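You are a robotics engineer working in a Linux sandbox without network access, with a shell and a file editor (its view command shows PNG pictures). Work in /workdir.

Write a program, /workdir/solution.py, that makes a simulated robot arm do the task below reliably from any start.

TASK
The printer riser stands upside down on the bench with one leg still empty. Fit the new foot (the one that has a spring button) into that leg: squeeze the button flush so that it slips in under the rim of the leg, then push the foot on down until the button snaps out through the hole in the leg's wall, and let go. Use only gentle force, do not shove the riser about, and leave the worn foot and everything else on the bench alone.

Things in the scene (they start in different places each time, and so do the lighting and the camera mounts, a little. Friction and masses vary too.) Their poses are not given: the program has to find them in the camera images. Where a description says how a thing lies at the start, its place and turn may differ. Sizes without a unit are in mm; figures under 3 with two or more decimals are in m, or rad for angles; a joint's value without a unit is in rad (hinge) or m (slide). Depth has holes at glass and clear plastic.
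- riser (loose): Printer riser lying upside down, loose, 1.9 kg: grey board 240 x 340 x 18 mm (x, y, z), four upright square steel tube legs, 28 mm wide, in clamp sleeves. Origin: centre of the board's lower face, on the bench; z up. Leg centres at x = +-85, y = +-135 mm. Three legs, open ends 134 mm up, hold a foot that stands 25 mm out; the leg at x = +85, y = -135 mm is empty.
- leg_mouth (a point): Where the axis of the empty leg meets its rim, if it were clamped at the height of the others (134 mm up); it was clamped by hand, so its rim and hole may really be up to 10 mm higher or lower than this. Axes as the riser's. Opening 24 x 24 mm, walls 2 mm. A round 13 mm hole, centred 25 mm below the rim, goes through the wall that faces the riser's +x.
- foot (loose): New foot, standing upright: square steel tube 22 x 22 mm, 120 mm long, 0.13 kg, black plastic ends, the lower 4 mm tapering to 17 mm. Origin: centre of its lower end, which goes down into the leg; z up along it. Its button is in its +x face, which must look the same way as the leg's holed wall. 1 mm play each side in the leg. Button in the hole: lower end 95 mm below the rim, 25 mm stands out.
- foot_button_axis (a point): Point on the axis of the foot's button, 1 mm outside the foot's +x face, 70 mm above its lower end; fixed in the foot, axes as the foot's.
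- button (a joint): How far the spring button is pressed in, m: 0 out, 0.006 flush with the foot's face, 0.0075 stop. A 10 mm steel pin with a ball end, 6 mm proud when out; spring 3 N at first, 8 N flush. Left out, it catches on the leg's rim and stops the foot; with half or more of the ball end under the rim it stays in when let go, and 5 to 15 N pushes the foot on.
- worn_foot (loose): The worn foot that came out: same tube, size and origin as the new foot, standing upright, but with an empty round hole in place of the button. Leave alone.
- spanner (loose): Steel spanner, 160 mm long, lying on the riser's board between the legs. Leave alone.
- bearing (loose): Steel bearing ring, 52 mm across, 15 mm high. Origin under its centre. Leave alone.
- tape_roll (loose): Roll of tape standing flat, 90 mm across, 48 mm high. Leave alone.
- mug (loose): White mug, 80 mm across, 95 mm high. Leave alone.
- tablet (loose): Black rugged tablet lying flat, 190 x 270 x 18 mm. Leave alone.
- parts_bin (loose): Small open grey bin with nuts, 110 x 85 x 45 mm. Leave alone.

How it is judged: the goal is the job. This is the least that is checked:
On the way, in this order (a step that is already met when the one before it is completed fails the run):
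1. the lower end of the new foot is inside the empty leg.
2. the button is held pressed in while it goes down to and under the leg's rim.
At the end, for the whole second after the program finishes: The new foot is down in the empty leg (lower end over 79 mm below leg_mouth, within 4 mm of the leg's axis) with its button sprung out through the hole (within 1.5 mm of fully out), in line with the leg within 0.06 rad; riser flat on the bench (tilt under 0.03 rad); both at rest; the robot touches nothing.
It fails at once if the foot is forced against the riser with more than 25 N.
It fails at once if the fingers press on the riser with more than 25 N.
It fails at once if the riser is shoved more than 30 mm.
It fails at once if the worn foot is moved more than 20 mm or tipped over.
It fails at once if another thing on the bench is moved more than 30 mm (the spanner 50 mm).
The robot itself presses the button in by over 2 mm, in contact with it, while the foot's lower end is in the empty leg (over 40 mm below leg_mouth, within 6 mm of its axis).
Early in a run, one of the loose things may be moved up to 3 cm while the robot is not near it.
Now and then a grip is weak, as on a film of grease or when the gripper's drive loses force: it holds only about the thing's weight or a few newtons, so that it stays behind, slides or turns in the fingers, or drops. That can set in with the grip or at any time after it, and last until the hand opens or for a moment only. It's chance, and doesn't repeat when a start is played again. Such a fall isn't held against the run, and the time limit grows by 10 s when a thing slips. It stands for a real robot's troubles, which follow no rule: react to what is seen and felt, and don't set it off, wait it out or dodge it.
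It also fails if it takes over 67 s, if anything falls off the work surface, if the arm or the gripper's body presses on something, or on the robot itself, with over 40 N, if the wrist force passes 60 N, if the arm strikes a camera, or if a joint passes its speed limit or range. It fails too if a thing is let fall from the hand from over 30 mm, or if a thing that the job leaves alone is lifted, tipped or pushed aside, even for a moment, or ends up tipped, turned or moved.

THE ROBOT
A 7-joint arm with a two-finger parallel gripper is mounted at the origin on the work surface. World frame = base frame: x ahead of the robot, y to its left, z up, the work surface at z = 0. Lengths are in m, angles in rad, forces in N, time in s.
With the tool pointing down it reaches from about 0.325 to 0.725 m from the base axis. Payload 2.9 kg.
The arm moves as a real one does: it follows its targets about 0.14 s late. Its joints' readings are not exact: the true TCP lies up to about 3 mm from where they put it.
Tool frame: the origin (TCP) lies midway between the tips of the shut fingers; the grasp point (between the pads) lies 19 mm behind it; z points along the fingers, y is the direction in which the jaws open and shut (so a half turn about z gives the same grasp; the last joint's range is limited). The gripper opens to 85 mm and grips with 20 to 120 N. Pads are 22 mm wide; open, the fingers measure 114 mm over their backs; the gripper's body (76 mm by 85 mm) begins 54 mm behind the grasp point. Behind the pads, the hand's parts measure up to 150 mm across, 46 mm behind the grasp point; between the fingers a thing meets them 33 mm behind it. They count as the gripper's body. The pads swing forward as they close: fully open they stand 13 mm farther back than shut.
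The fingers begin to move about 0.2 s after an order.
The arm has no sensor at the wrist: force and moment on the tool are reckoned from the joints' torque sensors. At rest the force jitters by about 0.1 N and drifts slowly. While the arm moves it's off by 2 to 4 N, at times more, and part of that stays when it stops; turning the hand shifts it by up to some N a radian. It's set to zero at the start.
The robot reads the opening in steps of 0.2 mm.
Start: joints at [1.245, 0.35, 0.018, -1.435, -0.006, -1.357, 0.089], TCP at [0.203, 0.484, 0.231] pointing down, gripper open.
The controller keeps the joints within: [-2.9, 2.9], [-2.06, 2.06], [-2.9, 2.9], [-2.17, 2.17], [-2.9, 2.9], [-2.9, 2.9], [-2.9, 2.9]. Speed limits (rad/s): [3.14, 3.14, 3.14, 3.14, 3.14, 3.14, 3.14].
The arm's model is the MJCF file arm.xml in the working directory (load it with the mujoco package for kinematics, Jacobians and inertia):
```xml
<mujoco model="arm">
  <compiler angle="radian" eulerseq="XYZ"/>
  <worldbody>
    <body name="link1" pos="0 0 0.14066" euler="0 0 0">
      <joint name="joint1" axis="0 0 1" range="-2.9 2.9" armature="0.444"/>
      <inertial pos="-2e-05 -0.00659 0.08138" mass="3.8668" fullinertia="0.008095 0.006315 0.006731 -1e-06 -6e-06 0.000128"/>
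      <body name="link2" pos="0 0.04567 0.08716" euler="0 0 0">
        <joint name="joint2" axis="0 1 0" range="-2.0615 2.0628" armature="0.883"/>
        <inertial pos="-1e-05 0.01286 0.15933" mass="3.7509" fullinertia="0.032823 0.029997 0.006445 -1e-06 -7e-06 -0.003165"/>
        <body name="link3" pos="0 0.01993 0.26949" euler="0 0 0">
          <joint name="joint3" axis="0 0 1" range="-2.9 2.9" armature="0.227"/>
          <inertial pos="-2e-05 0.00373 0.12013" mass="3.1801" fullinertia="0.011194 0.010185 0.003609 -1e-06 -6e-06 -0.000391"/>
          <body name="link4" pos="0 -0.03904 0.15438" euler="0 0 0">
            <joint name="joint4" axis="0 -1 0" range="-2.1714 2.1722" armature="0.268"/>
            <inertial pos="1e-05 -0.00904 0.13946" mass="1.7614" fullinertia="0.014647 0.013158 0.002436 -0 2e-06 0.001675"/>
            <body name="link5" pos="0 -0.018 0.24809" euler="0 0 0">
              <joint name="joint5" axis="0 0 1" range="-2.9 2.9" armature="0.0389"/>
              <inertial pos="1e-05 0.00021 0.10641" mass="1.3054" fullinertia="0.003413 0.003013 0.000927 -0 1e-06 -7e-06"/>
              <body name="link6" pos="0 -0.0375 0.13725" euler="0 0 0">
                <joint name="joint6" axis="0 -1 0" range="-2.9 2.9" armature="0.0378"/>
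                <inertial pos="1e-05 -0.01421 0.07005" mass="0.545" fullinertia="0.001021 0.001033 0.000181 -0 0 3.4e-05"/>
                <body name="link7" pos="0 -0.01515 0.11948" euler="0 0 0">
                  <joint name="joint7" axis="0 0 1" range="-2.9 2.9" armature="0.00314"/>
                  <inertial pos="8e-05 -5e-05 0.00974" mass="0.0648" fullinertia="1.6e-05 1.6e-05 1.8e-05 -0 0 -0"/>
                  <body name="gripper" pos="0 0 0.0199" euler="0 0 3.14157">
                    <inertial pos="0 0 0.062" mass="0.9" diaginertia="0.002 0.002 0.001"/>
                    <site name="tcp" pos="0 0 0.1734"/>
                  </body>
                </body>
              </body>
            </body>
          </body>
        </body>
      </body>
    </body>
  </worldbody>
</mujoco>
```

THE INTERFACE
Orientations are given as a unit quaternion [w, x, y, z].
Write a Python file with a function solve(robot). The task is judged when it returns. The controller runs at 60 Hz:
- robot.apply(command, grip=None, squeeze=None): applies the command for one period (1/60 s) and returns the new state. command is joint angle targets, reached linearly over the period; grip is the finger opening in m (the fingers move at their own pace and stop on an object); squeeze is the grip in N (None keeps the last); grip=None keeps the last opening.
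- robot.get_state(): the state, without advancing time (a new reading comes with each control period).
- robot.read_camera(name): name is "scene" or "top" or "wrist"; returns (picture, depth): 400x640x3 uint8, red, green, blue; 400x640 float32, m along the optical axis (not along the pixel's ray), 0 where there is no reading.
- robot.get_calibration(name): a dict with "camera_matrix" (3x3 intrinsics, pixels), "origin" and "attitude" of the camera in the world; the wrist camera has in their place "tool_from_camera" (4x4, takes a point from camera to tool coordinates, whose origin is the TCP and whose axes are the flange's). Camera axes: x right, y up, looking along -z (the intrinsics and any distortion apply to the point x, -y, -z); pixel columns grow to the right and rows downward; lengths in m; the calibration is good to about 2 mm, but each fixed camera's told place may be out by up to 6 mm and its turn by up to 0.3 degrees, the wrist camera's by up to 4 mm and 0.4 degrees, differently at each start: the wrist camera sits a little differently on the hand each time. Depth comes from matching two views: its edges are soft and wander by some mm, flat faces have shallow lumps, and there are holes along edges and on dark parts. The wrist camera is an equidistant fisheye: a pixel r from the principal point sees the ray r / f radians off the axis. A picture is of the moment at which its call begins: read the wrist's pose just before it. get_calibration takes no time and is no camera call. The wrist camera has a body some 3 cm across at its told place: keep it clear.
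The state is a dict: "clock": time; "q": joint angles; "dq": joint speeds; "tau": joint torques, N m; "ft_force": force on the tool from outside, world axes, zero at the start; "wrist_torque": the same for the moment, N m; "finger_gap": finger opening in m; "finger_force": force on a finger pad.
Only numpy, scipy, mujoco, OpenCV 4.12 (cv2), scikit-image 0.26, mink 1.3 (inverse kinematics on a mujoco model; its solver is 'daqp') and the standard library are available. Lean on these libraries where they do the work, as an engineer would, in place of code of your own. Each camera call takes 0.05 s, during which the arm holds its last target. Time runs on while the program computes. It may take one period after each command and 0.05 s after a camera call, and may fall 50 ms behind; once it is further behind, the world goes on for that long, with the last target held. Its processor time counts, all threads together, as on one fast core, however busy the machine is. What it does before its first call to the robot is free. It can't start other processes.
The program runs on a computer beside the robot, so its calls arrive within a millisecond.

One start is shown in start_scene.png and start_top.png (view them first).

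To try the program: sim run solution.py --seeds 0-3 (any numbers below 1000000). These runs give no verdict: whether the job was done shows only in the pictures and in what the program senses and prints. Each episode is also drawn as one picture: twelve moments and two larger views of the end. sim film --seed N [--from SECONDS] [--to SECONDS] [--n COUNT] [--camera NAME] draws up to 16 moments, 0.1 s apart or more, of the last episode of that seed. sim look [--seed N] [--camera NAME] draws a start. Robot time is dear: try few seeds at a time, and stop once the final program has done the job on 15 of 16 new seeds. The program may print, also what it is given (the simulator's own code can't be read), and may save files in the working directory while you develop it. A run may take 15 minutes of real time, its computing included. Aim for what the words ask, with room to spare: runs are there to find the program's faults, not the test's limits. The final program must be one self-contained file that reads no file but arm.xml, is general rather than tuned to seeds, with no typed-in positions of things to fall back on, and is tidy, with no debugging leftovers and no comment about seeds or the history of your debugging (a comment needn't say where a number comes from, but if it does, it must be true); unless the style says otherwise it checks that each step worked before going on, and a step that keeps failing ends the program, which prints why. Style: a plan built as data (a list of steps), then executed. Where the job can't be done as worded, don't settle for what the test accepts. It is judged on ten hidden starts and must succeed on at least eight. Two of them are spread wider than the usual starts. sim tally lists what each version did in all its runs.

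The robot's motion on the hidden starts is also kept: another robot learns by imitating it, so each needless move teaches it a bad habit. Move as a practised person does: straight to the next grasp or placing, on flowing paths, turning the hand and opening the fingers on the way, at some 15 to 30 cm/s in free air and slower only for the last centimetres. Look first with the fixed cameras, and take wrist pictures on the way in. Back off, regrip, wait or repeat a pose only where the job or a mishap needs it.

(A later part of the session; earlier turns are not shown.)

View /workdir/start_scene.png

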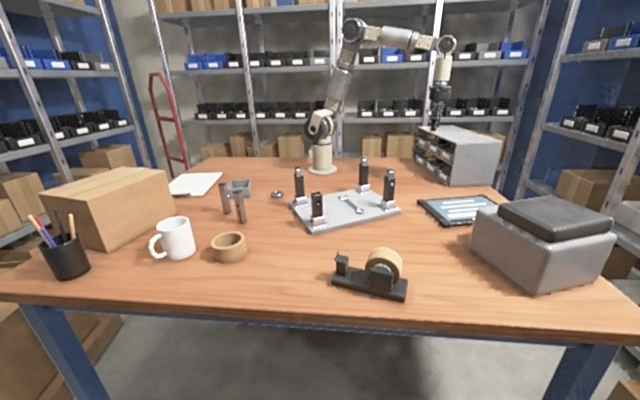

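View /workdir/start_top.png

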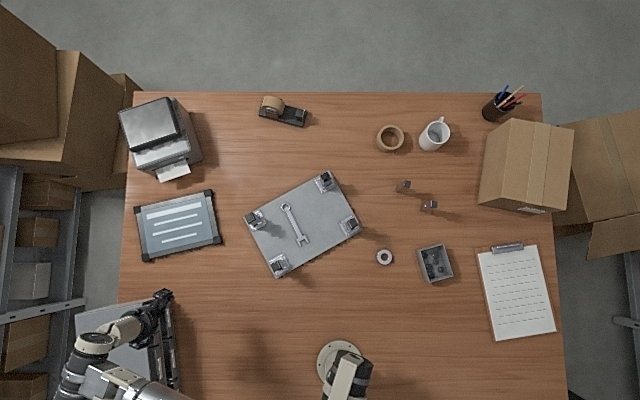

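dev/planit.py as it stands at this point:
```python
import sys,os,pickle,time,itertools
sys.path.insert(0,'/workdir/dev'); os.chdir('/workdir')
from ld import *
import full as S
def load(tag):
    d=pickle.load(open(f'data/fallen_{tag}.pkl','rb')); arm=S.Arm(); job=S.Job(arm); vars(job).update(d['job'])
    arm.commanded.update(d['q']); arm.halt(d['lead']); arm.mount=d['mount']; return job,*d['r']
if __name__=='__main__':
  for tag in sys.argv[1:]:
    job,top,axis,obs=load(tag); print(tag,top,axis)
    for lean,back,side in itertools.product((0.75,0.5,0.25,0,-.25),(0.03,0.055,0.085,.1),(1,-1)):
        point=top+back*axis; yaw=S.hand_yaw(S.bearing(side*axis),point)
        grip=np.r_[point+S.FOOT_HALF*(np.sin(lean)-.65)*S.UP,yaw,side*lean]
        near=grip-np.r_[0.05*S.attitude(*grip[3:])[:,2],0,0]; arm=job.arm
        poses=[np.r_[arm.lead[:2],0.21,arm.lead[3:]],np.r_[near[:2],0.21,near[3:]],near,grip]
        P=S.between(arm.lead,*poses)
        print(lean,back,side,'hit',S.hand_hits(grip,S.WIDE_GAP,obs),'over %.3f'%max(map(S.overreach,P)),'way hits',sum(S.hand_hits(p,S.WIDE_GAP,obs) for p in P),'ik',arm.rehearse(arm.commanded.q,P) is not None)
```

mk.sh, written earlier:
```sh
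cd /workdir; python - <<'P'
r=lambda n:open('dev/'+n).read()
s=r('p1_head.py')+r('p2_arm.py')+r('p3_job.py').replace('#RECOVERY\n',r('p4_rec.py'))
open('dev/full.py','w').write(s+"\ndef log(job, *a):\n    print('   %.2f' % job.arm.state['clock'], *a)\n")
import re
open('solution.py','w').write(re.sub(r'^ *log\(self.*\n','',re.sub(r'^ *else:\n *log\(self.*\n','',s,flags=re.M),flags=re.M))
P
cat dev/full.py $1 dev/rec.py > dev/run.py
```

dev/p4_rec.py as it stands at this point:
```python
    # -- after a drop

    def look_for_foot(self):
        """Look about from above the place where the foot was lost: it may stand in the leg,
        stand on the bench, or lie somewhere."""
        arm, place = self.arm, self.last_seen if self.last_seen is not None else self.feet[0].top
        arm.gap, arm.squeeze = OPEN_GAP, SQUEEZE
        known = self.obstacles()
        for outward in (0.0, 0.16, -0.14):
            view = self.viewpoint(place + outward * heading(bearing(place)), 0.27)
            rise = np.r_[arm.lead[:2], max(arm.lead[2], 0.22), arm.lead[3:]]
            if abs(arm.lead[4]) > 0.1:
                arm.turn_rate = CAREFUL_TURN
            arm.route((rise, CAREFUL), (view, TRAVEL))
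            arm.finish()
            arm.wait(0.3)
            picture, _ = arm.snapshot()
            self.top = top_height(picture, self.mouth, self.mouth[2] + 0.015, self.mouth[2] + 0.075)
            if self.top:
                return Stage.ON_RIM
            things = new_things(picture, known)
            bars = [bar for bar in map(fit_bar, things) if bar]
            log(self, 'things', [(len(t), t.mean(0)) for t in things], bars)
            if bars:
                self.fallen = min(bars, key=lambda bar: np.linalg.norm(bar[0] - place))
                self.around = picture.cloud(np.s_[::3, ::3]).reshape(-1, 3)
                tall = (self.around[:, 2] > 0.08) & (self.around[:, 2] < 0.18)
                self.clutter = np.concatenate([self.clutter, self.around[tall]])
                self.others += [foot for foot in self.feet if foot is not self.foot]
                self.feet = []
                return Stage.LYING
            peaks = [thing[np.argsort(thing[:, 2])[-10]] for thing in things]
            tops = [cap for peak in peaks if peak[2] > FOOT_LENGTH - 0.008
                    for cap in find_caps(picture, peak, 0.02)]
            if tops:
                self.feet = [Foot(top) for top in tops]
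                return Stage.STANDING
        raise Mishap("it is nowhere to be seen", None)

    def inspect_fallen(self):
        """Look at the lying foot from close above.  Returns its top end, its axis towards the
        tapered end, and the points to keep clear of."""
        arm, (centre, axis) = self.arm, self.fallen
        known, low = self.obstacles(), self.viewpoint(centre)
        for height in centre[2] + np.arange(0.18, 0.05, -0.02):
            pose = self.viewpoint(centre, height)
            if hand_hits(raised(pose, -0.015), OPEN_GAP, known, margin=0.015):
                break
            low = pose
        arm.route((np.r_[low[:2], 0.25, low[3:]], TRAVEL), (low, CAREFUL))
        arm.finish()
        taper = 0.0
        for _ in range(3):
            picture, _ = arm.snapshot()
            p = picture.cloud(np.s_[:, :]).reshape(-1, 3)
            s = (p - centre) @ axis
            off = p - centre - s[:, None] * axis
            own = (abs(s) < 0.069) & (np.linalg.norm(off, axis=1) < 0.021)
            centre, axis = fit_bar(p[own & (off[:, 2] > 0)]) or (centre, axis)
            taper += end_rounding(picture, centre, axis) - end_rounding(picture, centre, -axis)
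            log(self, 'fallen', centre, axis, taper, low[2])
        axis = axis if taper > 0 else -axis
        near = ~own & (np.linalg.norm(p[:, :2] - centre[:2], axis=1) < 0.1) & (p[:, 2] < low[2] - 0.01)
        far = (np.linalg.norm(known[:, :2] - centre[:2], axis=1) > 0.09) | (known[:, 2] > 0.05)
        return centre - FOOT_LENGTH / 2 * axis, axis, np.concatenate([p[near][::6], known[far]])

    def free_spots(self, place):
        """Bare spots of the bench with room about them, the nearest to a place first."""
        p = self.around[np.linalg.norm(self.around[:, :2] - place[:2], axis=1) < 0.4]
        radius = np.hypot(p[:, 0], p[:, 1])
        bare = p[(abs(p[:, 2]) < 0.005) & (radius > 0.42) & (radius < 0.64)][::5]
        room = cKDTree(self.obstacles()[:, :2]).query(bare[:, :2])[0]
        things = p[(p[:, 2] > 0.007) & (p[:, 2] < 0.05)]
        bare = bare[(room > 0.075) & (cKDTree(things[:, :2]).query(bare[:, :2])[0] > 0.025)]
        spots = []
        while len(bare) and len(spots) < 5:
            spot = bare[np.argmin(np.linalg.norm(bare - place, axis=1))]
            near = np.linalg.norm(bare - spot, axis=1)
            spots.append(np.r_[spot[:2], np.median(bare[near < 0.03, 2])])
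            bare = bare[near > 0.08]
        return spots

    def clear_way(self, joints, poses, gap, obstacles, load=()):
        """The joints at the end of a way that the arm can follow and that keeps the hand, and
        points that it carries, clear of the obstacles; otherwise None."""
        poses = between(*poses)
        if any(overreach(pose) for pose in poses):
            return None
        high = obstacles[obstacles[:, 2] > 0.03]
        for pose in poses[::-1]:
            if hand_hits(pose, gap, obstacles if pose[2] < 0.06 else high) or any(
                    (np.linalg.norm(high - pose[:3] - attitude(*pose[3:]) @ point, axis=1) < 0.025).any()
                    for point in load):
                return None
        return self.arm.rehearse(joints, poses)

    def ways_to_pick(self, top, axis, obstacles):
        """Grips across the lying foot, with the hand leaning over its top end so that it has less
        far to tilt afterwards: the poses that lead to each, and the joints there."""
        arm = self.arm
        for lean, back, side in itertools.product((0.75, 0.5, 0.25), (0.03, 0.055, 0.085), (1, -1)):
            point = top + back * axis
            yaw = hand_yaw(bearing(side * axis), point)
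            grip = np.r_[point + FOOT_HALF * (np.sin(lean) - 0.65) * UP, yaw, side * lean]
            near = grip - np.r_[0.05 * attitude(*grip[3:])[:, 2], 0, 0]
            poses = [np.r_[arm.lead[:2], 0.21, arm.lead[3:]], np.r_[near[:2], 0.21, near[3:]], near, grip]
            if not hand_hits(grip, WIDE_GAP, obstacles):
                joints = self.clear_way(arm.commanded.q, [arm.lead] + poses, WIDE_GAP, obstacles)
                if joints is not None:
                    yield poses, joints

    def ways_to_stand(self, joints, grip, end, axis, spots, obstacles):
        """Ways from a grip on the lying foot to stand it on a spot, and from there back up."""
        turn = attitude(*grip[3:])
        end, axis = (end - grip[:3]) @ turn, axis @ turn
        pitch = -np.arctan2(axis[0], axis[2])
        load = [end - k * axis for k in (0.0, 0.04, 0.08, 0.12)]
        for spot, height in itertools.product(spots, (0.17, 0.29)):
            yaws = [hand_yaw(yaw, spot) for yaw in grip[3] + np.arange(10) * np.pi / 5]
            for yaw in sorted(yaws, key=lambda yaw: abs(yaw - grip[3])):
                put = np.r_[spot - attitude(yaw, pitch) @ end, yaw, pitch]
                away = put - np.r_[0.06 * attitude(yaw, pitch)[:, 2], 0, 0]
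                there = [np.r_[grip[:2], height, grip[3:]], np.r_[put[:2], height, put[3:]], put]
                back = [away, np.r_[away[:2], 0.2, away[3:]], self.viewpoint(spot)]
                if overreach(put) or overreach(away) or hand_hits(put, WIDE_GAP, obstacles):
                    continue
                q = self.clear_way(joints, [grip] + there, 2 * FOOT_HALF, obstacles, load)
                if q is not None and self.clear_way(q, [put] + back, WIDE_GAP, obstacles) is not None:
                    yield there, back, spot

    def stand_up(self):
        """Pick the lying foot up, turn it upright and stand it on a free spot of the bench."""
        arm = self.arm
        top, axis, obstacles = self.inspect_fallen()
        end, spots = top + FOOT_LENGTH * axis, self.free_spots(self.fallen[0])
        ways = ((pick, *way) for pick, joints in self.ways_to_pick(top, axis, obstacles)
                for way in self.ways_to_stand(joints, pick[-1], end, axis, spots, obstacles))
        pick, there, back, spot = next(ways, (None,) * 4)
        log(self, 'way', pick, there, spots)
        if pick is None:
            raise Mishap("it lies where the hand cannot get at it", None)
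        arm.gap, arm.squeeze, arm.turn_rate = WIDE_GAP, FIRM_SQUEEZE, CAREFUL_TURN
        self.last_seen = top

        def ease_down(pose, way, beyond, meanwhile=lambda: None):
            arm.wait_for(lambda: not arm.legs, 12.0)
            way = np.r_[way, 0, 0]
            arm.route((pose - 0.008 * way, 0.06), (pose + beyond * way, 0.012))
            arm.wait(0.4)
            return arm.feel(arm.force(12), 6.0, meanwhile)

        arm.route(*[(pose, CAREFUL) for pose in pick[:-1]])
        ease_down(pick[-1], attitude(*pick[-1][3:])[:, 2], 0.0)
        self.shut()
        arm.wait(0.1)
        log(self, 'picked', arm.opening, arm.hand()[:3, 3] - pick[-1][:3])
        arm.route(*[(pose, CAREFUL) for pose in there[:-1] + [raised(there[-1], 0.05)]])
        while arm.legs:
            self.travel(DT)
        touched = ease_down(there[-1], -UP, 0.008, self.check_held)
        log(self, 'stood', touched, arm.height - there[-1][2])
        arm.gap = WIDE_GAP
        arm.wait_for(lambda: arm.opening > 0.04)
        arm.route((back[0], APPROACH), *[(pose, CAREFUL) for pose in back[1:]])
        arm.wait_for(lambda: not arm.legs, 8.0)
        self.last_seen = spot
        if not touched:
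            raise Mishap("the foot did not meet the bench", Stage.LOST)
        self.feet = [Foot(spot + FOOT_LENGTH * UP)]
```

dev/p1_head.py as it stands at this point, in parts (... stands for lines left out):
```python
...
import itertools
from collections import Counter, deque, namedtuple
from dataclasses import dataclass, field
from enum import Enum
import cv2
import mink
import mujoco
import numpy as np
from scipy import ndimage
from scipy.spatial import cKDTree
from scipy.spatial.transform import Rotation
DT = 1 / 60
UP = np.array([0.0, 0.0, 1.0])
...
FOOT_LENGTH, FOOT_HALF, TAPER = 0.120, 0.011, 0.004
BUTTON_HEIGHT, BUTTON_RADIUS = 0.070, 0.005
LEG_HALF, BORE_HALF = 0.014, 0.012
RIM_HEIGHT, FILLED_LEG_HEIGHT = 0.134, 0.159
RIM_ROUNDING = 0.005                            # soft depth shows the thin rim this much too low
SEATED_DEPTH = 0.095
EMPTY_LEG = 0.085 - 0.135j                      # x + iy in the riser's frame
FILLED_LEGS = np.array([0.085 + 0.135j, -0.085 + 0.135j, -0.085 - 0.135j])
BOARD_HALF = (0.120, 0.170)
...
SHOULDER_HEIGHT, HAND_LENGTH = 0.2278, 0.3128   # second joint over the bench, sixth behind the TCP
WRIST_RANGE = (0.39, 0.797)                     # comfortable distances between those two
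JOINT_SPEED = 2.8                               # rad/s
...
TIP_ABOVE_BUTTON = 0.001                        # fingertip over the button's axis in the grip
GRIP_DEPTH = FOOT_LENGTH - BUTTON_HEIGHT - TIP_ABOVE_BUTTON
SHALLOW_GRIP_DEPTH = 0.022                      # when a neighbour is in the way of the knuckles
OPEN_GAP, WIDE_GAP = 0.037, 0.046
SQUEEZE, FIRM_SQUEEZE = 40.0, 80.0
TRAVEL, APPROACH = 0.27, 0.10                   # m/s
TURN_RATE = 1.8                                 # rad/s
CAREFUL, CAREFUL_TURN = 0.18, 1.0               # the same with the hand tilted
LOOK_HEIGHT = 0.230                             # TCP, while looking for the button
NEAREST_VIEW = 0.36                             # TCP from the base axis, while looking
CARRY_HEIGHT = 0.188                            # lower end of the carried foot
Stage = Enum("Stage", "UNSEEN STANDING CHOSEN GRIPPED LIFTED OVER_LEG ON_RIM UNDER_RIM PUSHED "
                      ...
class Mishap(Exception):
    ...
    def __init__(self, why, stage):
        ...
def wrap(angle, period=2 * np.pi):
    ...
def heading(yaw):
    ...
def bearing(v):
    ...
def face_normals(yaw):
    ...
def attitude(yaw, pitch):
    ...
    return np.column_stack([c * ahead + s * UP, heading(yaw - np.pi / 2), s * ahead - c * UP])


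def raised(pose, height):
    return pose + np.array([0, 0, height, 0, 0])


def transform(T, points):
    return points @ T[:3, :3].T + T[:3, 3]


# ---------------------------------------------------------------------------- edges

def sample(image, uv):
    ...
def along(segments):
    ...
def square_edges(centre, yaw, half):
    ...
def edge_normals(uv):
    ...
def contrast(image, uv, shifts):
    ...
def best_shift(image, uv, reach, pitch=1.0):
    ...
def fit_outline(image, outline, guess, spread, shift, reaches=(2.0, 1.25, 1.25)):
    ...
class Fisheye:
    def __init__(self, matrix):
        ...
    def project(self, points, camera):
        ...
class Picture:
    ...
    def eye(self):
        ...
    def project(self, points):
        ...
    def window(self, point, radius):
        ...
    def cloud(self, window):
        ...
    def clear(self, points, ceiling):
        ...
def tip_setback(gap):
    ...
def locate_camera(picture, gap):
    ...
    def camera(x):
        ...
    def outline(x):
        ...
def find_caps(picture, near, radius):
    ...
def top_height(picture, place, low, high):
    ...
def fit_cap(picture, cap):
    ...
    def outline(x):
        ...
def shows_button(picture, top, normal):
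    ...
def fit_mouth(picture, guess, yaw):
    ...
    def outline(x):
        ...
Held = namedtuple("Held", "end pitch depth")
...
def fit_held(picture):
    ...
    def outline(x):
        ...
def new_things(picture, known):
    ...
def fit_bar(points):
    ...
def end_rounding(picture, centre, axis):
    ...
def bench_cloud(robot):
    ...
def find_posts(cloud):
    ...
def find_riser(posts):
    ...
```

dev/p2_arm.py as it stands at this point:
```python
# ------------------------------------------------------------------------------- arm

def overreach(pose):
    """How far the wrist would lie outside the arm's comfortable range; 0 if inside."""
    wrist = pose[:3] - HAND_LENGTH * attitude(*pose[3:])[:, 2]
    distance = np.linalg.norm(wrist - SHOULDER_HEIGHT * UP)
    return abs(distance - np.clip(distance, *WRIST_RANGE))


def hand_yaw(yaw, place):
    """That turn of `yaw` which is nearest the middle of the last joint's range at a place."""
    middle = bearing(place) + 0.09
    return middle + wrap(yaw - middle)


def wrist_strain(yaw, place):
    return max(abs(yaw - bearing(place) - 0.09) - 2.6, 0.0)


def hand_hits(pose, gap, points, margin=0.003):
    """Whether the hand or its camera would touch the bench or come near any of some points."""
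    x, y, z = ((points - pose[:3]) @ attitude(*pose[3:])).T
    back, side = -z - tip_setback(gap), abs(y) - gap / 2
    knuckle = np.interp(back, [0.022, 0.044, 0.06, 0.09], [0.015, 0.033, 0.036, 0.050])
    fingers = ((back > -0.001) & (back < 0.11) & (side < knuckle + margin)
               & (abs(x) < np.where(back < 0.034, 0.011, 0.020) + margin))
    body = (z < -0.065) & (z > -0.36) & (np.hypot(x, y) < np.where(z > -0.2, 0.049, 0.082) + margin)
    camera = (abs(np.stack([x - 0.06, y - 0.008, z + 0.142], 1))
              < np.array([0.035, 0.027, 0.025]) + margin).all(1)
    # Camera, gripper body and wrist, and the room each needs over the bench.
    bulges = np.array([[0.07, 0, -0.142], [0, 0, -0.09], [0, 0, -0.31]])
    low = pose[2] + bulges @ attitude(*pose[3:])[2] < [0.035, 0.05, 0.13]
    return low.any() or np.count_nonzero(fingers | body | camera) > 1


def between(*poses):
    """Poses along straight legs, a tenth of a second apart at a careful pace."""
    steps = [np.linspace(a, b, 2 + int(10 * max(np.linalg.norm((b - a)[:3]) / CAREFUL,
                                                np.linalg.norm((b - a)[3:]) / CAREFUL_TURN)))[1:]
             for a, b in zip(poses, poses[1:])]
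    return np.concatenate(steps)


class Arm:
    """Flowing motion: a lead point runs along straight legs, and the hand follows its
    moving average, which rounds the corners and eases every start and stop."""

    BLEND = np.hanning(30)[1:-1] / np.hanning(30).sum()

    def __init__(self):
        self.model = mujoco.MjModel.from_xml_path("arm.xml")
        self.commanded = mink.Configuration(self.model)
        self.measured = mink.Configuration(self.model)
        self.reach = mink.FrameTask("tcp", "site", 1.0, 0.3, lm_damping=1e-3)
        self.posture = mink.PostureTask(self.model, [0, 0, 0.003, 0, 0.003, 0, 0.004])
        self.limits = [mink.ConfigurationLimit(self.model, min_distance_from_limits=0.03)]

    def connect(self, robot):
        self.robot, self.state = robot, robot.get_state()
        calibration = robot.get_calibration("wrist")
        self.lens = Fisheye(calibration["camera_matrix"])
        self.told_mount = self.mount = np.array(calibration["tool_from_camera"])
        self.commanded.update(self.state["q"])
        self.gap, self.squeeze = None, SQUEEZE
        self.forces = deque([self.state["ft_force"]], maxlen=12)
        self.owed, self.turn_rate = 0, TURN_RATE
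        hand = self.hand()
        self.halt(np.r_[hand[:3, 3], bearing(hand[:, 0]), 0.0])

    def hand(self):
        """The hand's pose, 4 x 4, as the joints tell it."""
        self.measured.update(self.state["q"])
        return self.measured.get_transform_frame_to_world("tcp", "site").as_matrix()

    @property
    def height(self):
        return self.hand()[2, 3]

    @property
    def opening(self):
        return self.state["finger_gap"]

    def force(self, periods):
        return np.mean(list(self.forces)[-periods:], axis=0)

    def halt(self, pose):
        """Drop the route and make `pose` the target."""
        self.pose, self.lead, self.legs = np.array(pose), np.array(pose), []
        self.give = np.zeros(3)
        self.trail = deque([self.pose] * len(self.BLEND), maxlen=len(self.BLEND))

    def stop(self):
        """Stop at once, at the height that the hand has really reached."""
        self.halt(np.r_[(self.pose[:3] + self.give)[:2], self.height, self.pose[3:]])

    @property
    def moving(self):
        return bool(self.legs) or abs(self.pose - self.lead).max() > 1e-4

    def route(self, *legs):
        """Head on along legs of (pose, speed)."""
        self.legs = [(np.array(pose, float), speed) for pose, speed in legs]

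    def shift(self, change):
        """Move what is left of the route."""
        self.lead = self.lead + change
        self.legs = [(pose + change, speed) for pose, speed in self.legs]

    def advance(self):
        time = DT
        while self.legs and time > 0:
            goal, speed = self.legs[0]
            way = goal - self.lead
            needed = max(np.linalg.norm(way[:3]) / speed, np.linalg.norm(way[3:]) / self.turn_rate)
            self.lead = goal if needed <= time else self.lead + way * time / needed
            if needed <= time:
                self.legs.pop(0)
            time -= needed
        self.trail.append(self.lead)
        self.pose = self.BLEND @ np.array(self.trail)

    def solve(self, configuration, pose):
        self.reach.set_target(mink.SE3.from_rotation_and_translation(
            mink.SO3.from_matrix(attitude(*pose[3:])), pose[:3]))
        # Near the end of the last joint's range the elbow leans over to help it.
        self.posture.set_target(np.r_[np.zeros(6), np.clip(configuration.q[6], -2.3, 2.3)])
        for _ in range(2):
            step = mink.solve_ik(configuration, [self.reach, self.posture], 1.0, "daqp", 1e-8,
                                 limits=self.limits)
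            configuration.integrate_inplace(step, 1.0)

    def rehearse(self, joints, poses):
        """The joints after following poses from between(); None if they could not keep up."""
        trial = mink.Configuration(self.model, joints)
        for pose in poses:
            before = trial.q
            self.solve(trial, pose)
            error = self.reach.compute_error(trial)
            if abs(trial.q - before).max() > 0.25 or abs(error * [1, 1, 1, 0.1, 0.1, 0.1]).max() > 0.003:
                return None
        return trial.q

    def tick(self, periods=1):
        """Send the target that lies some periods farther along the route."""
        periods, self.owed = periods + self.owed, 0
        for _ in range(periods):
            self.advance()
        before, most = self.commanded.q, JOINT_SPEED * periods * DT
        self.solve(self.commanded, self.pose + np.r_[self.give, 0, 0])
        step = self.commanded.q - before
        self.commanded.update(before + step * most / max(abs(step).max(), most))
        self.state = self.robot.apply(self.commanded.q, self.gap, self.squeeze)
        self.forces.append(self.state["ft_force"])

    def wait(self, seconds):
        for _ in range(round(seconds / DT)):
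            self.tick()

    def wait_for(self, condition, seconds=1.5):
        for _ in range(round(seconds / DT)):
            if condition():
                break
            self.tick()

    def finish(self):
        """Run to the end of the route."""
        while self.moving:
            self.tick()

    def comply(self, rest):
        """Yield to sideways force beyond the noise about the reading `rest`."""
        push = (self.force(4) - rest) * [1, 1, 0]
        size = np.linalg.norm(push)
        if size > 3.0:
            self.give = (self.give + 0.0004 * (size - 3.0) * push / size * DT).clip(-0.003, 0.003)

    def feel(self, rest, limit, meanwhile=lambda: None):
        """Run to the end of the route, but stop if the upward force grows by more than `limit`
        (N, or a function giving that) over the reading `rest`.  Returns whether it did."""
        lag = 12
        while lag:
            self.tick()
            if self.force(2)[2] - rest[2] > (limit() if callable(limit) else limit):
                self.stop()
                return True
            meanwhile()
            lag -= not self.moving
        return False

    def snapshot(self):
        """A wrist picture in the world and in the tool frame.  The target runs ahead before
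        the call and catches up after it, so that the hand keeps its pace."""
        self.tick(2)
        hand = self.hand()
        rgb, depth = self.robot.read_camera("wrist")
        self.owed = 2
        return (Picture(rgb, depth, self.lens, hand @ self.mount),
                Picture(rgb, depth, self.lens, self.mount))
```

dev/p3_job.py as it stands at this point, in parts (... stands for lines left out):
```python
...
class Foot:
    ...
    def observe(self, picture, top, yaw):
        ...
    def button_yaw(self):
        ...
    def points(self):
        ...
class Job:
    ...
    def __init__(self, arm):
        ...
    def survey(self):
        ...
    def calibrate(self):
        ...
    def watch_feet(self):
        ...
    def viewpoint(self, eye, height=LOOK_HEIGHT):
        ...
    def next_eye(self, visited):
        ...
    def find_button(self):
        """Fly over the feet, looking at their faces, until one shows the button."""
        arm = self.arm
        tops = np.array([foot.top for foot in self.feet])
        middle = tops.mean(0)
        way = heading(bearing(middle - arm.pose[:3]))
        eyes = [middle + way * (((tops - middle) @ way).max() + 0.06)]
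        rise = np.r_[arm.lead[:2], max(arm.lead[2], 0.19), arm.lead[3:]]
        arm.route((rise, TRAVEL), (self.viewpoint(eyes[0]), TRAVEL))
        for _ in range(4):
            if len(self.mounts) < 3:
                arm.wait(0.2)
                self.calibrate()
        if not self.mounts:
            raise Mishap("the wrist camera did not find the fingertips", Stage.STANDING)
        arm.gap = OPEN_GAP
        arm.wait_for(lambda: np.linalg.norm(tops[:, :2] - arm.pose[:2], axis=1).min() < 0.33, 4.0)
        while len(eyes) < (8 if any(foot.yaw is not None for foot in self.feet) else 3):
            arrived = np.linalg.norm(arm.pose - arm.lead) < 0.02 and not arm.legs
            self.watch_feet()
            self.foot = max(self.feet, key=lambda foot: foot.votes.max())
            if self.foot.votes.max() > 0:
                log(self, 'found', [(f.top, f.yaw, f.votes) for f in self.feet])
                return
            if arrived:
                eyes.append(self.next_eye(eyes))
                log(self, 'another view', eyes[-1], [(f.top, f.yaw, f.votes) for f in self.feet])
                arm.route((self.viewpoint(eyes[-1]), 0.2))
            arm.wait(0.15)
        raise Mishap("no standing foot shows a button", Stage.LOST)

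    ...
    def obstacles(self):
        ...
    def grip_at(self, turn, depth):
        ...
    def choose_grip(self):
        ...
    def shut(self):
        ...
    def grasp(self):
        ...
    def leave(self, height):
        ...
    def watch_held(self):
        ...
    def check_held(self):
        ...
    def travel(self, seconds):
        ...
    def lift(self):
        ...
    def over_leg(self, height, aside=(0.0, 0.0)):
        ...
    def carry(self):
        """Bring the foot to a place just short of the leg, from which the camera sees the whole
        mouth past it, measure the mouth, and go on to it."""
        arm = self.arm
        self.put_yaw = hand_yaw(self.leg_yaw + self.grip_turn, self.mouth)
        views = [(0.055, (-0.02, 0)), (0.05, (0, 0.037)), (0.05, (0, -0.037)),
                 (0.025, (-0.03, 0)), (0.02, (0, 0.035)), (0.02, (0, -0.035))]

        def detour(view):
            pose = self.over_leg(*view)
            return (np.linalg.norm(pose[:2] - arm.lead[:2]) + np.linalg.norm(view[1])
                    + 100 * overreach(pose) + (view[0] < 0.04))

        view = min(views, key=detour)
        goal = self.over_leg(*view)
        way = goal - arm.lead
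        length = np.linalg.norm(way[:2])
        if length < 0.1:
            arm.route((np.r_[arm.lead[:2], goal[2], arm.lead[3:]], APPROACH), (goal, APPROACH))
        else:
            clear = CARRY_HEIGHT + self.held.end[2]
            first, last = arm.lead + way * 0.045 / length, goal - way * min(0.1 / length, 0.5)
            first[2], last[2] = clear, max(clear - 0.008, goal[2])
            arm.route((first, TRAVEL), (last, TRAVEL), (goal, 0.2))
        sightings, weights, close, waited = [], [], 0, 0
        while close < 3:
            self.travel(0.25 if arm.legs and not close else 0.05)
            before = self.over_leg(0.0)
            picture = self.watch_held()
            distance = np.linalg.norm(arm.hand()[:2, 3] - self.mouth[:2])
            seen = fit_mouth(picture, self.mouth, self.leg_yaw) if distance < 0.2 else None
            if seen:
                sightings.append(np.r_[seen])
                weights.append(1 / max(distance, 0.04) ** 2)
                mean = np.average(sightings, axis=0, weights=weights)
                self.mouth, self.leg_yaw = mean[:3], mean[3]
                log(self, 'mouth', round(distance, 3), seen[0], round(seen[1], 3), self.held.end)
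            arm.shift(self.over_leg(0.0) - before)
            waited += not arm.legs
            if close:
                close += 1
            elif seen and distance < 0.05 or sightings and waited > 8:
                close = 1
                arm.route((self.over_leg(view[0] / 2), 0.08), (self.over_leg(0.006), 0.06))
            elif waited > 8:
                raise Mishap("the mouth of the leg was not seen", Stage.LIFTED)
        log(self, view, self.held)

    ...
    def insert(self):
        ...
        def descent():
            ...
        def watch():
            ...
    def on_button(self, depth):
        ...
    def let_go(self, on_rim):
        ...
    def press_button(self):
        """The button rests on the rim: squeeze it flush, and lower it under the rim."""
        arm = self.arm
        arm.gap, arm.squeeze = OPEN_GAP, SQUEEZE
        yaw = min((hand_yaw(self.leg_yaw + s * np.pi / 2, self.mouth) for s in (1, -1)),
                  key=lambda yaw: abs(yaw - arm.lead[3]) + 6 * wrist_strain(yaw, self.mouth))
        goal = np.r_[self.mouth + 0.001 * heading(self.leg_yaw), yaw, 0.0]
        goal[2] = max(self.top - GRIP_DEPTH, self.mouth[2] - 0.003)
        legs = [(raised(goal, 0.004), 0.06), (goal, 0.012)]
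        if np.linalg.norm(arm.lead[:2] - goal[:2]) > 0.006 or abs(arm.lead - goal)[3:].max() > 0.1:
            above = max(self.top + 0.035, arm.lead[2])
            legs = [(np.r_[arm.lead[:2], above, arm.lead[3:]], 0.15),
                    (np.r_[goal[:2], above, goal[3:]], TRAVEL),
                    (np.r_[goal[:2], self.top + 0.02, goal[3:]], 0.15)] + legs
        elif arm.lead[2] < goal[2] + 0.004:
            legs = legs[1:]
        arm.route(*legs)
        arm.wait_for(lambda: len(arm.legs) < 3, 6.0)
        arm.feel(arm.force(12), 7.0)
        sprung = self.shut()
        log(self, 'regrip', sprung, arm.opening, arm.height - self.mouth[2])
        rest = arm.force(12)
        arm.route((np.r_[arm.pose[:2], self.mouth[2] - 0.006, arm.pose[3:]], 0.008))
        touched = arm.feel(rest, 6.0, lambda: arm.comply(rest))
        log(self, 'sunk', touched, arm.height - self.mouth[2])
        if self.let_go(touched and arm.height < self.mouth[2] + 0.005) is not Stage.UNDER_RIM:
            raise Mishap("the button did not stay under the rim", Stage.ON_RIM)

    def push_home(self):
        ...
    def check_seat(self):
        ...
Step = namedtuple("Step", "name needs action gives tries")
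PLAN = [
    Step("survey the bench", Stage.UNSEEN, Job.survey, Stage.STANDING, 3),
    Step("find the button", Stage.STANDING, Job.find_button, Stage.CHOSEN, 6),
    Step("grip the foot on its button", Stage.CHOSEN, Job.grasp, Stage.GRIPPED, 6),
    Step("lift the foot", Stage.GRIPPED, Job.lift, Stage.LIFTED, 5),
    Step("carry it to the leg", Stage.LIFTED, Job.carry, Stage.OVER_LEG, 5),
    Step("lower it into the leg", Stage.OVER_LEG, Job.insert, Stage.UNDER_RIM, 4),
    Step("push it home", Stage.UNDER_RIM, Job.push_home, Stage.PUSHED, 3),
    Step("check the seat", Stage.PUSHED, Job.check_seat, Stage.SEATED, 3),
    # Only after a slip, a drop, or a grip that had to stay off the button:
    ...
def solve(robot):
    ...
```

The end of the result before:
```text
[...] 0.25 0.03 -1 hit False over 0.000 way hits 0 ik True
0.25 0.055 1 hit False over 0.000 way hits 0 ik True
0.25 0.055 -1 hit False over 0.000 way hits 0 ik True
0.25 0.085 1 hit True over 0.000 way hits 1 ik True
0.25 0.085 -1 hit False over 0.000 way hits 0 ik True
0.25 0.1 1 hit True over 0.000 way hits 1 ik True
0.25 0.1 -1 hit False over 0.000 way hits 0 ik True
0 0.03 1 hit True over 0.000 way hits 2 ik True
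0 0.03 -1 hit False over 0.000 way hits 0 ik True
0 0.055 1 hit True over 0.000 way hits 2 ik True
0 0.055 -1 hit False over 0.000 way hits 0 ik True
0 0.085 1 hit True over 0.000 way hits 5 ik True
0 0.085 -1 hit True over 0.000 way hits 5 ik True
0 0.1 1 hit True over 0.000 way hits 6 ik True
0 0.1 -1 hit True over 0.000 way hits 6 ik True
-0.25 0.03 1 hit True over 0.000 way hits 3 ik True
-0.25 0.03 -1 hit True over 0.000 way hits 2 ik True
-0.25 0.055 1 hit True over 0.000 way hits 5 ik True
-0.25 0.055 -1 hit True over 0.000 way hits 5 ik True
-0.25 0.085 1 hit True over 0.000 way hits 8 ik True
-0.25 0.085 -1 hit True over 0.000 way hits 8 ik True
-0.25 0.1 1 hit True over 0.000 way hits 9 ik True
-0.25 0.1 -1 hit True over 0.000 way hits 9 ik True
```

```bash
cd /workdir && cat > dev/planit2.py <<'E'
from planit import *
import cProfile,collections
job,top,axis,obs=load(sys.argv[1]); end=top+.12*axis; spots=job.free_spots(job.fallen[0])
print(np.histogram(obs[:,2],[-1,.01,.03,.05,.1,.15,.3]))
pick,joints=next(job.ways_to_pick(top,axis,obs)); grip=pick[-1]
turn=S.attitude(*grip[3:]); e,a=(end-grip[:3])@turn,axis@turn; pitch=-np.arctan2(a[0],a[2]); load_=[e-k*a for k in (0,.04,.08,.12)]
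high=obs[obs[:,2]>.03]
for pt in load_:
    d=np.linalg.norm(high-grip[:3]-turn@pt,axis=1); print(d.min(),high[d.argmin()])
print(grip,pitch)
for spot in spots[:2]:
  for yaw in [S.hand_yaw(y,spot) for y in grip[3]+np.arange(10)*np.pi/5]:
    put=np.r_[spot-S.attitude(yaw,pitch)@e,yaw,pitch]; P=S.between(grip,np.r_[grip[:2],.17,grip[3:]],np.r_[put[:2],.17,put[3:]],put)
    t=time.time(); h=sum(S.hand_hits(p,.022,obs) for p in P); t1=time.time(); ik=job.arm.rehearse(joints,P) is not None
    print(put.round(2),'%.3f'%max(map(S.overreach,P)),S.hand_hits(put,.046,obs),h,ik,len(P),'%.3f %.3f'%(t1-t,time.time()-t1))
E
cd dev; python planit2.py 0.36830
```

```text
(array([ 4348, 12628,  1391,  3035,  3705,  8215]), array([-1.  ,  0.01,  0.03,  0.05,  0.1 ,  0.15,  0.3 ]))
0.05316100749682706 [ 0.45829256 -0.17306641  0.05990828]
0.07424382995325278 [ 0.45829256 -0.17306641  0.05990828]
0.10676235223231702 [ 0.45829256 -0.17306641  0.05990828]
0.14312321063414954 [ 0.45829256 -0.17306641  0.05990828]
[ 0.55072182 -0.12418744  0.01088635 -2.52501717  0.75      ] -0.8188158083170876
[ 0.55 -0.17  0.09 -2.53 -0.82] 0.000 False 0 True 30 0.204 0.037
[ 0.55 -0.17  0.09 -1.9  -0.82] 0.000 False 0 True 31 0.165 0.035
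[ 0.55 -0.17  0.09 -1.27 -0.82] 0.000 False 0 True 35 0.184 0.037
[ 0.55 -0.17  0.09 -0.64 -0.82] 0.013 False 0 False 39 0.251 0.054
[ 0.55 -0.17  0.09 -0.01 -0.82] 0.015 False 0 False 44 0.245 0.051
[ 0.55 -0.17  0.09  0.62 -0.82] 0.000 False 0 True 50 0.259 0.047
[ 0.55 -0.17  0.09  1.24 -0.82] 0.000 False 0 True 55 0.271 0.051
[ 0.55 -0.17  0.09  1.87 -0.82] 0.000 False 0 True 61 0.292 0.055
[ 0.55 -0.17  0.09  2.5  -0.82] 0.015 True 2 True 67 0.315 0.058
[ 0.55 -0.17  0.09 -3.15 -0.82] 0.020 True 2 False 31 0.121 0.024
[ 0.52 -0.09  0.09 -2.53 -0.82] 0.000 True 3 True 30 0.121 0.029
[ 0.52 -0.1   0.09 -1.9  -0.82] 0.000 True 2 True 31 0.134 0.023
[ 0.52 -0.1   0.09 -1.27 -0.82] 0.000 False 0 True 35 0.146 0.036
[ 0.52 -0.09  0.09 -0.64 -0.82] 0.000 False 0 True 39 0.207 0.044
[ 0.52 -0.09  0.09 -0.01 -0.82] 0.000 False 0 True 44 0.215 0.041
[ 0.52 -0.09  0.09  0.62 -0.82] 0.000 False 0 True 50 0.236 0.045
[ 0.52 -0.09  0.09  1.24 -0.82] 0.000 False 0 True 55 0.258 0.050
[ 0.52 -0.09  0.09  1.87 -0.82] 0.000 True 0 True 61 0.297 0.056
[ 0.52 -0.09  0.09  2.5  -0.82] 0.041 True 3 False 67 0.440 0.084
[ 0.52 -0.09  0.09 -3.15 -0.82] 0.074 True 2 False 31 0.176 0.031
```

```bash
cd /workdir/dev && cat >> planit2.py <<'E'
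spot=spots[0]; yaw=grip[3]; put=np.r_[spot-S.attitude(yaw,pitch)@e,yaw,pitch]
there=[np.r_[grip[:2],.17,grip[3:]],np.r_[put[:2],.17,put[3:]],put]
print('there',job.clear_way(joints,[grip]+there,.022,obs,load_), job.clear_way(joints,[grip]+there,.022,obs))
for p in S.between(grip,*there):
    d=np.array([np.linalg.norm(high-p[:3]-S.attitude(*p[3:])@pt,axis=1) for pt in load_]); print(p.round(3),d.min(),high[d.min(0).argmin()])
away=put-np.r_[.06*S.attitude(yaw,pitch)[:,2],0,0]; back=[away,np.r_[away[:2],.2,away[3:]],job.viewpoint(spot)]
q=job.arm.rehearse(joints,S.between(grip,*there))
P=S.between(put,*back); print([(round(S.overreach(p),3),S.hand_hits(p,.046,obs)) for p in P], job.arm.rehearse(q,P))
E
python planit2.py 0.36830 | tail -36
```

```text
[ 0.52 -0.09  0.09  1.24 -0.82] 0.000 False 0 True 55 0.248 0.039
[ 0.52 -0.09  0.09  1.87 -0.82] 0.000 True 0 True 61 0.333 0.072
[ 0.52 -0.09  0.09  2.5  -0.82] 0.041 True 3 False 67 0.380 0.065
[ 0.52 -0.09  0.09 -3.15 -0.82] 0.074 True 2 False 31 0.159 0.028
there None [-0.97623708  0.490339    0.41811739 -1.84135143  0.89623622 -0.76761249  1.25204398]
[ 0.551 -0.124  0.029 -2.525  0.75 ] 0.03723836257633456 [ 0.45829256 -0.17306641  0.05990828]
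[ 0.551 -0.124  0.046 -2.525  0.75 ] 0.023925163803388976 [ 0.45829256 -0.17306641  0.05990828]
[ 0.551 -0.124  0.064 -2.525  0.75 ] 0.019576674003390415 [ 0.45829256 -0.17306641  0.05990828]
[ 0.551 -0.124  0.082 -2.525  0.75 ] 0.01929856992041505 [ 0.45829256 -0.17306641  0.07990828]
[ 0.551 -0.124  0.099 -2.525  0.75 ] 0.019297533204830467 [ 0.45829256 -0.17306641  0.09990828]
[ 0.551 -0.124  0.117 -2.525  0.75 ] 0.01957360788128187 [ 0.45829256 -0.17306641  0.11990828]
[ 0.551 -0.124  0.135 -2.525  0.75 ] 0.023935393661595954 [ 0.45829256 -0.17306641  0.11990828]
[ 0.551 -0.124  0.152 -2.525  0.75 ] 0.03433147494851743 [ 0.46302911 -0.14696573  0.14089506]
[ 0.551 -0.124  0.17  -2.525  0.75 ] 0.043319674009387237 [ 0.46302911 -0.14696573  0.14089506]
[ 0.551 -0.127  0.17  -2.525  0.652] 0.04006626503889211 [ 0.45432    -0.15337713  0.14039954]
[ 0.55  -0.13   0.17  -2.525  0.554] 0.03864036775162119 [ 0.45432    -0.15337713  0.14039954]
[ 0.55  -0.133  0.17  -2.525  0.456] 0.033603446979183924 [ 0.45829256 -0.17306641  0.11990828]
[ 0.55  -0.136  0.17  -2.525  0.358] 0.030704471012065037 [ 0.45829256 -0.17306641  0.11990828]
[ 0.55  -0.139  0.17  -2.525  0.26 ] 0.0306011041469249 [ 0.45829256 -0.17306641  0.11990828]
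[ 0.55  -0.142  0.17  -2.525  0.162] 0.03320027412947758 [ 0.45829256 -0.17306641  0.11990828]
[ 0.55  -0.145  0.17  -2.525  0.064] 0.03783054281842187 [ 0.45829256 -0.17306641  0.11990828]
[ 0.55  -0.148  0.17  -2.525 -0.034] 0.04193642205633516 [ 0.45829256 -0.17306641  0.09990828]
[ 0.55  -0.151  0.17  -2.525 -0.132] 0.046331694514015115 [ 0.45829256 -0.17306641  0.09990828]
[ 0.549 -0.154  0.17  -2.525 -0.231] 0.05187958440601195 [ 0.45829256 -0.17306641  0.09990828]
[ 0.549 -0.157  0.17  -2.525 -0.329] 0.05816251117186803 [ 0.45829256 -0.17306641  0.09990828]
[ 0.549 -0.16   0.17  -2.525 -0.427] 0.06388554454119455 [ 0.45829256 -0.17306641  0.07990828]
[ 0.549 -0.163  0.17  -2.525 -0.525] 0.07010337661450967 [ 0.45829256 -0.17306641  0.07990828]
[ 0.549 -0.166  0.17  -2.525 -0.623] 0.07676182907539496 [ 0.45829256 -0.17306641  0.07990828]
[ 0.549 -0.169  0.17  -2.525 -0.721] 0.08368657307977381 [ 0.45829256 -0.17306641  0.07990828]
[ 0.549 -0.172  0.17  -2.525 -0.819] 0.09075007341026582 [ 0.45829256 -0.17306641  0.11990828]
[ 0.549 -0.172  0.154 -2.525 -0.819] 0.08964951472973608 [ 0.46302911 -0.14696573  0.14089506]
[ 0.549 -0.172  0.138 -2.525 -0.819] 0.08913654241896837 [ 0.49038866 -0.2379135   0.03493882]
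[ 0.549 -0.172  0.122 -2.525 -0.819] 0.08822800849225997 [ 0.49038866 -0.2379135   0.03493882]
[ 0.549 -0.172  0.106 -2.525 -0.819] 0.08973229382944811 [ 0.46302911 -0.14696573  0.14089506]
[ 0.549 -0.172  0.09  -2.525 -0.819] 0.08831974072975372 [ 0.49038866 -0.2379135   0.03493882]
[(np.float64(0.0), np.False_), (np.float64(0.0), np.False_), (np.float64(0.0), np.False_), (np.float64(0.0), np.False_), (np.float64(0.0), np.False_), (np.float64(0.0), np.False_), (np.float64(0.0), np.False_), (np.float64(0.0), np.False_), (np.float64(0.0), np.False_), (np.float64(0.0), np.False_), (np.float64(0.0), np.False_), (np.float64(0.0), np.False_), (np.float64(0.0), np.False_), (np.float64(0.0), np.False_), (np.float64(0.0), np.False_), (np.float64(0.0), np.False_), (np.float64(0.0), np.False_), (np.float64(0.0), np.False_), (np.float64(0.0), np.False_), (np.float64(0.0), np.False_), (np.float64(0.0), np.False_), (np.float64(0.0), np.False_), (np.float64(0.0), np.False_), (np.float64(0.0), np.False_), (np.float64(0.0), np.False_), (np.float64(0.0), np.False_), (np.float64(0.0), np.False_), (np.float64(0.0), np.False_), (np.float64(0.0), np.False_), (np.float64(0.0), np.False_), (np.float64(0.0), np.False_), (np.float64(0.0), np.False_)] [-0.2444769   0.31027349  0.03616281 -1.49123879 -0.01135173 -1.34028276  0.09629543]
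```

```bash
cd /workdir && python - <<'E'
s=open('dev/p4_rec.py').read()
i=s.index('    def clear_way(')
s=s[:i]+'''    def clear_way(self, joints, poses, gap, obstacles, load=np.zeros((0, 3))):
        """The joints at the end of a way that the arm can follow and that keeps the hand, and
        points that it carries, clear of the obstacles; otherwise None."""
        poses = between(*poses)
        if any(overreach(pose) for pose in poses):
            return None
        high = obstacles[obstacles[:, 2] > 0.04]
        swept = np.concatenate([pose[:3] + load @ attitude(*pose[3:]).T for pose in poses])
        if (cKDTree(high).query(swept)[0] < 0.02).any() or any(
                hand_hits(pose, gap, obstacles if pose[2] < 0.07 else high) for pose in poses[::-1]):
            return None
        return self.arm.rehearse(joints, poses)

    def ways_to_pick(self, top, axis, leans, obstacles):
        """Grips across the lying foot: the poses that lead to each, the joints there, and points
        along the foot in the tool frame, from its top to its lower end."""
        arm = self.arm
        for lean, back, side in itertools.product(leans, (0.03, 0.055, 0.085), (1, -1)):
            grip = grip_across(top + back * axis, axis, lean, side)
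            turn = attitude(*grip[3:])
            near = grip - np.r_[0.05 * turn[:, 2], 0, 0]
            poses = [at_height(arm.lead, 0.21), at_height(near, 0.21), near, grip]
            load = (np.linspace(top, top + FOOT_LENGTH * axis, 7) - grip[:3]) @ turn
            if hand_hits(grip, WIDE_GAP, obstacles):
                continue
            joints = self.clear_way(arm.commanded.q, [arm.lead] + poses, WIDE_GAP, obstacles)
            if joints is not None and self.clear_way(joints, [grip, at_height(grip, 0.17)],
                                                     2 * FOOT_HALF, obstacles, load) is not None:
                yield poses, joints, load

    def places_to_put(self, grip, load, upright, spots, obstacles):
        """Hand poses that stand the gripped foot on a spot, or else lay it there so that a
        leaning hand can take it."""
        axis = (load[-1] - load[0]) / FOOT_LENGTH
        pitch = -np.arctan2(axis[0], axis[2]) if upright else np.arctan(axis[2] / axis[0])
        for spot in spots:
            yaws = [hand_yaw(yaw, spot) for yaw in grip[3] + np.arange(10) * np.pi / 5]
            for yaw in sorted(yaws, key=lambda yaw: abs(yaw - grip[3])):
                turn = attitude(yaw, pitch)
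                base = turn @ load[-1] if upright else turn @ load.mean(0) - FOOT_HALF * UP
                poses = [np.r_[spot - base, yaw, pitch]]
                if not upright:
                    poses.append(grip_across(spot - base + turn @ load[1], turn @ axis, 0.75, 1))
                if not any(overreach(raised(pose, 0.2)) or overreach(pose)
                           or hand_hits(pose, WIDE_GAP, obstacles) for pose in poses):
                    yield poses[0], spot

    def ways_to_move(self, top, axis, obstacles):
        """Ways to pick the lying foot up and put it down, the ones that stand it up first.  For
        those the hand leans over the foot's top end, so that it has less far to tilt afterwards."""
        spots = self.free_spots(self.fallen[0])
        for upright, leans in (True, (0.75, 0.5, 0.25)), (False, (0.0, 0.25, -0.25)):
            picks = self.ways_to_pick(top, axis, leans, obstacles)
            for pick, joints, load in itertools.islice(picks, 4):
                grip = pick[-1]
                puts = itertools.islice(self.places_to_put(grip, load, upright, spots, obstacles), 8)
                for height, (put, spot) in itertools.product((0.17, 0.29), puts):
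                    away = put - np.r_[0.06 * attitude(*put[3:])[:, 2], 0, 0]
                    there = [at_height(grip, height), at_height(put, height), put]
                    back = [away, at_height(away, 0.2), self.viewpoint(spot)]
                    q = self.clear_way(joints, [grip] + there, 2 * FOOT_HALF, obstacles, load)
                    if q is not None and self.clear_way(q, [put] + back, WIDE_GAP, obstacles) is not None:
                        yield pick, there, back, spot, upright

    def stand_up(self):
        """Pick the lying foot up and stand it on a free spot of the bench.  Where there is no room
        for that, lay it in the open first."""
        arm = self.arm
        top, axis, obstacles = self.inspect_fallen()
        way = next(self.ways_to_move(top, axis, obstacles), None)
        log(self, 'way', way)
        if way is None:
            raise Mishap("it lies where the hand cannot get at it", None)
        pick, there, back, spot, upright = way
        arm.gap, arm.squeeze, arm.turn_rate = WIDE_GAP, FIRM_SQUEEZE, CAREFUL_TURN
        self.last_seen = top

        def ease_in(pose, direction, beyond, meanwhile=lambda: None):
            arm.wait_for(lambda: not arm.legs, 12.0)
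            direction = np.r_[direction, 0, 0]
            arm.route((pose - 0.008 * direction, 0.06), (pose + beyond * direction, 0.012))
            arm.wait(0.4)
            return arm.feel(arm.force(12), 6.0, meanwhile)

        arm.route(*[(pose, CAREFUL) for pose in pick[:-1]])
        ease_in(pick[-1], attitude(*pick[-1][3:])[:, 2], 0.0)
        self.shut()
        arm.wait(0.1)
        log(self, 'picked', arm.opening, arm.hand()[:3, 3] - pick[-1][:3])
        arm.route(*[(pose, CAREFUL) for pose in there[:-1] + [raised(there[-1], 0.05)]])
        while arm.legs:
            self.travel(DT)
        touched = ease_in(there[-1], -UP, 0.008, self.check_held)
        log(self, 'stood', touched, arm.height - there[-1][2])
        arm.gap = WIDE_GAP
        arm.wait_for(lambda: arm.opening > 0.04)
        arm.route((back[0], APPROACH), *[(pose, CAREFUL) for pose in back[1:]])
        arm.wait_for(lambda: not arm.legs, 8.0)
        self.last_seen = spot
        if not touched:
            raise Mishap("the foot did not meet the bench", Stage.LOST)
        if not upright:
            return Stage.LOST
        self.feet = [Foot(spot + FOOT_LENGTH * UP)]
'''
a='''        return centre - FOOT_LENGTH / 2 * axis, axis, np.concatenate([p[near][::6], known[far]])
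'''
b='''        points = np.concatenate([p[near], known[far]])
        _, one_per_cell = np.unique(np.floor(points / 0.006), axis=0, return_index=True)
        return centre - FOOT_LENGTH / 2 * axis, axis, points[one_per_cell]
'''
assert a in s
#s=s.replace(a,b)
s=s.replace("np.r_[low[:2], 0.25, low[3:]]","at_height(low, 0.25)").replace("np.r_[arm.lead[:2], max(arm.lead[2], 0.22), arm.lead[3:]]","at_height(arm.lead, max(arm.lead[2], 0.22))")
open('dev/p4_rec.py','w').write(s)
def sub(f,a,b):
    s=open(f).read(); assert s.count(a)==1,(f,a,s.count(a)); open(f,'w').write(s.replace(a,b))
h,a,j='dev/p1_head.py','dev/p2_arm.py','dev/p3_job.py'
sub(h,'''def transform(T''','''def at_height(pose, height):
    return raised(pose, height - pose[2])


def transform(T''')
sub(a,'''def hand_hits(''','''def grip_across(point, axis, lean, side):
    """The hand's pose for a grip at a point of a lying foot's axis, the fingers leaning along
    that axis and the camera facing forwards (side 1) or backwards (side -1)."""
    yaw = hand_yaw(bearing(side * axis), point)
    return np.r_[point + FOOT_HALF * (abs(np.sin(lean)) - 0.65) * UP, yaw, side * lean]


def hand_hits(''')
sub(a,'''    x, y, z = ((points - pose[:3]) @ attitude(*pose[3:])).T
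''','''    turn = attitude(*pose[3:])
    points = points[abs(points @ turn[:, 1] - pose[:3] @ turn[:, 1]) < 0.1]
    x, y, z = ((points - pose[:3]) @ turn).T
''')
sub(a,"bulges @ attitude(*pose[3:])[2]","bulges @ turn[2]")
sub(j,"np.r_[arm.lead[:2], max(arm.lead[2], 0.19), arm.lead[3:]]","at_height(arm.lead, max(arm.lead[2], 0.19))")
sub(j,"np.r_[arm.lead[:2], goal[2], arm.lead[3:]]","at_height(arm.lead, goal[2])")
sub(j,'''            legs = [(np.r_[arm.lead[:2], above, arm.lead[3:]], 0.15),
                    (np.r_[goal[:2], above, goal[3:]], TRAVEL),
                    (np.r_[goal[:2], self.top + 0.02, goal[3:]], 0.15)] + legs''','''            legs = [(at_height(arm.lead, above), 0.15), (at_height(goal, above), TRAVEL),
                    (at_height(goal, self.top + 0.02), 0.15)] + legs''')
sub(j,"np.r_[arm.pose[:2], self.mouth[2] - 0.006, arm.pose[3:]]","at_height(arm.pose, self.mouth[2] - 0.006)")
E
sh dev/mk.sh dev/drop.py; cd dev; cat > planit3.py <<'E'
from planit import *
np.set_printoptions(precision=3)
for tag in sys.argv[1:]:
    job,top,axis,obs=load(tag); t=time.process_time(); w=next(job.ways_to_move(top,axis,obs),None); print(tag,time.process_time()-t, w and (w[0][-1],w[1],w[4]))
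E
OMP_NUM_THREADS=1 OPENBLAS_NUM_THREADS=1 python planit3.py 0.35719 0.35384 0.36830 0.36694
```

```text
0.35719 0.28227362199999995 None
0.35384 0.7246660339999997 None
0.36830 1.8780508349999998 None
0.36694 0.42174893100000066 (array([ 0.576, -0.151,  0.008, -2.799,  0.5  ]), [array([ 0.576, -0.151,  0.17 , -2.799,  0.5  ]), array([ 0.628, -0.086,  0.17 , -1.543, -1.067]), array([ 0.628, -0.086,  0.033, -1.543, -1.067])], True)
```

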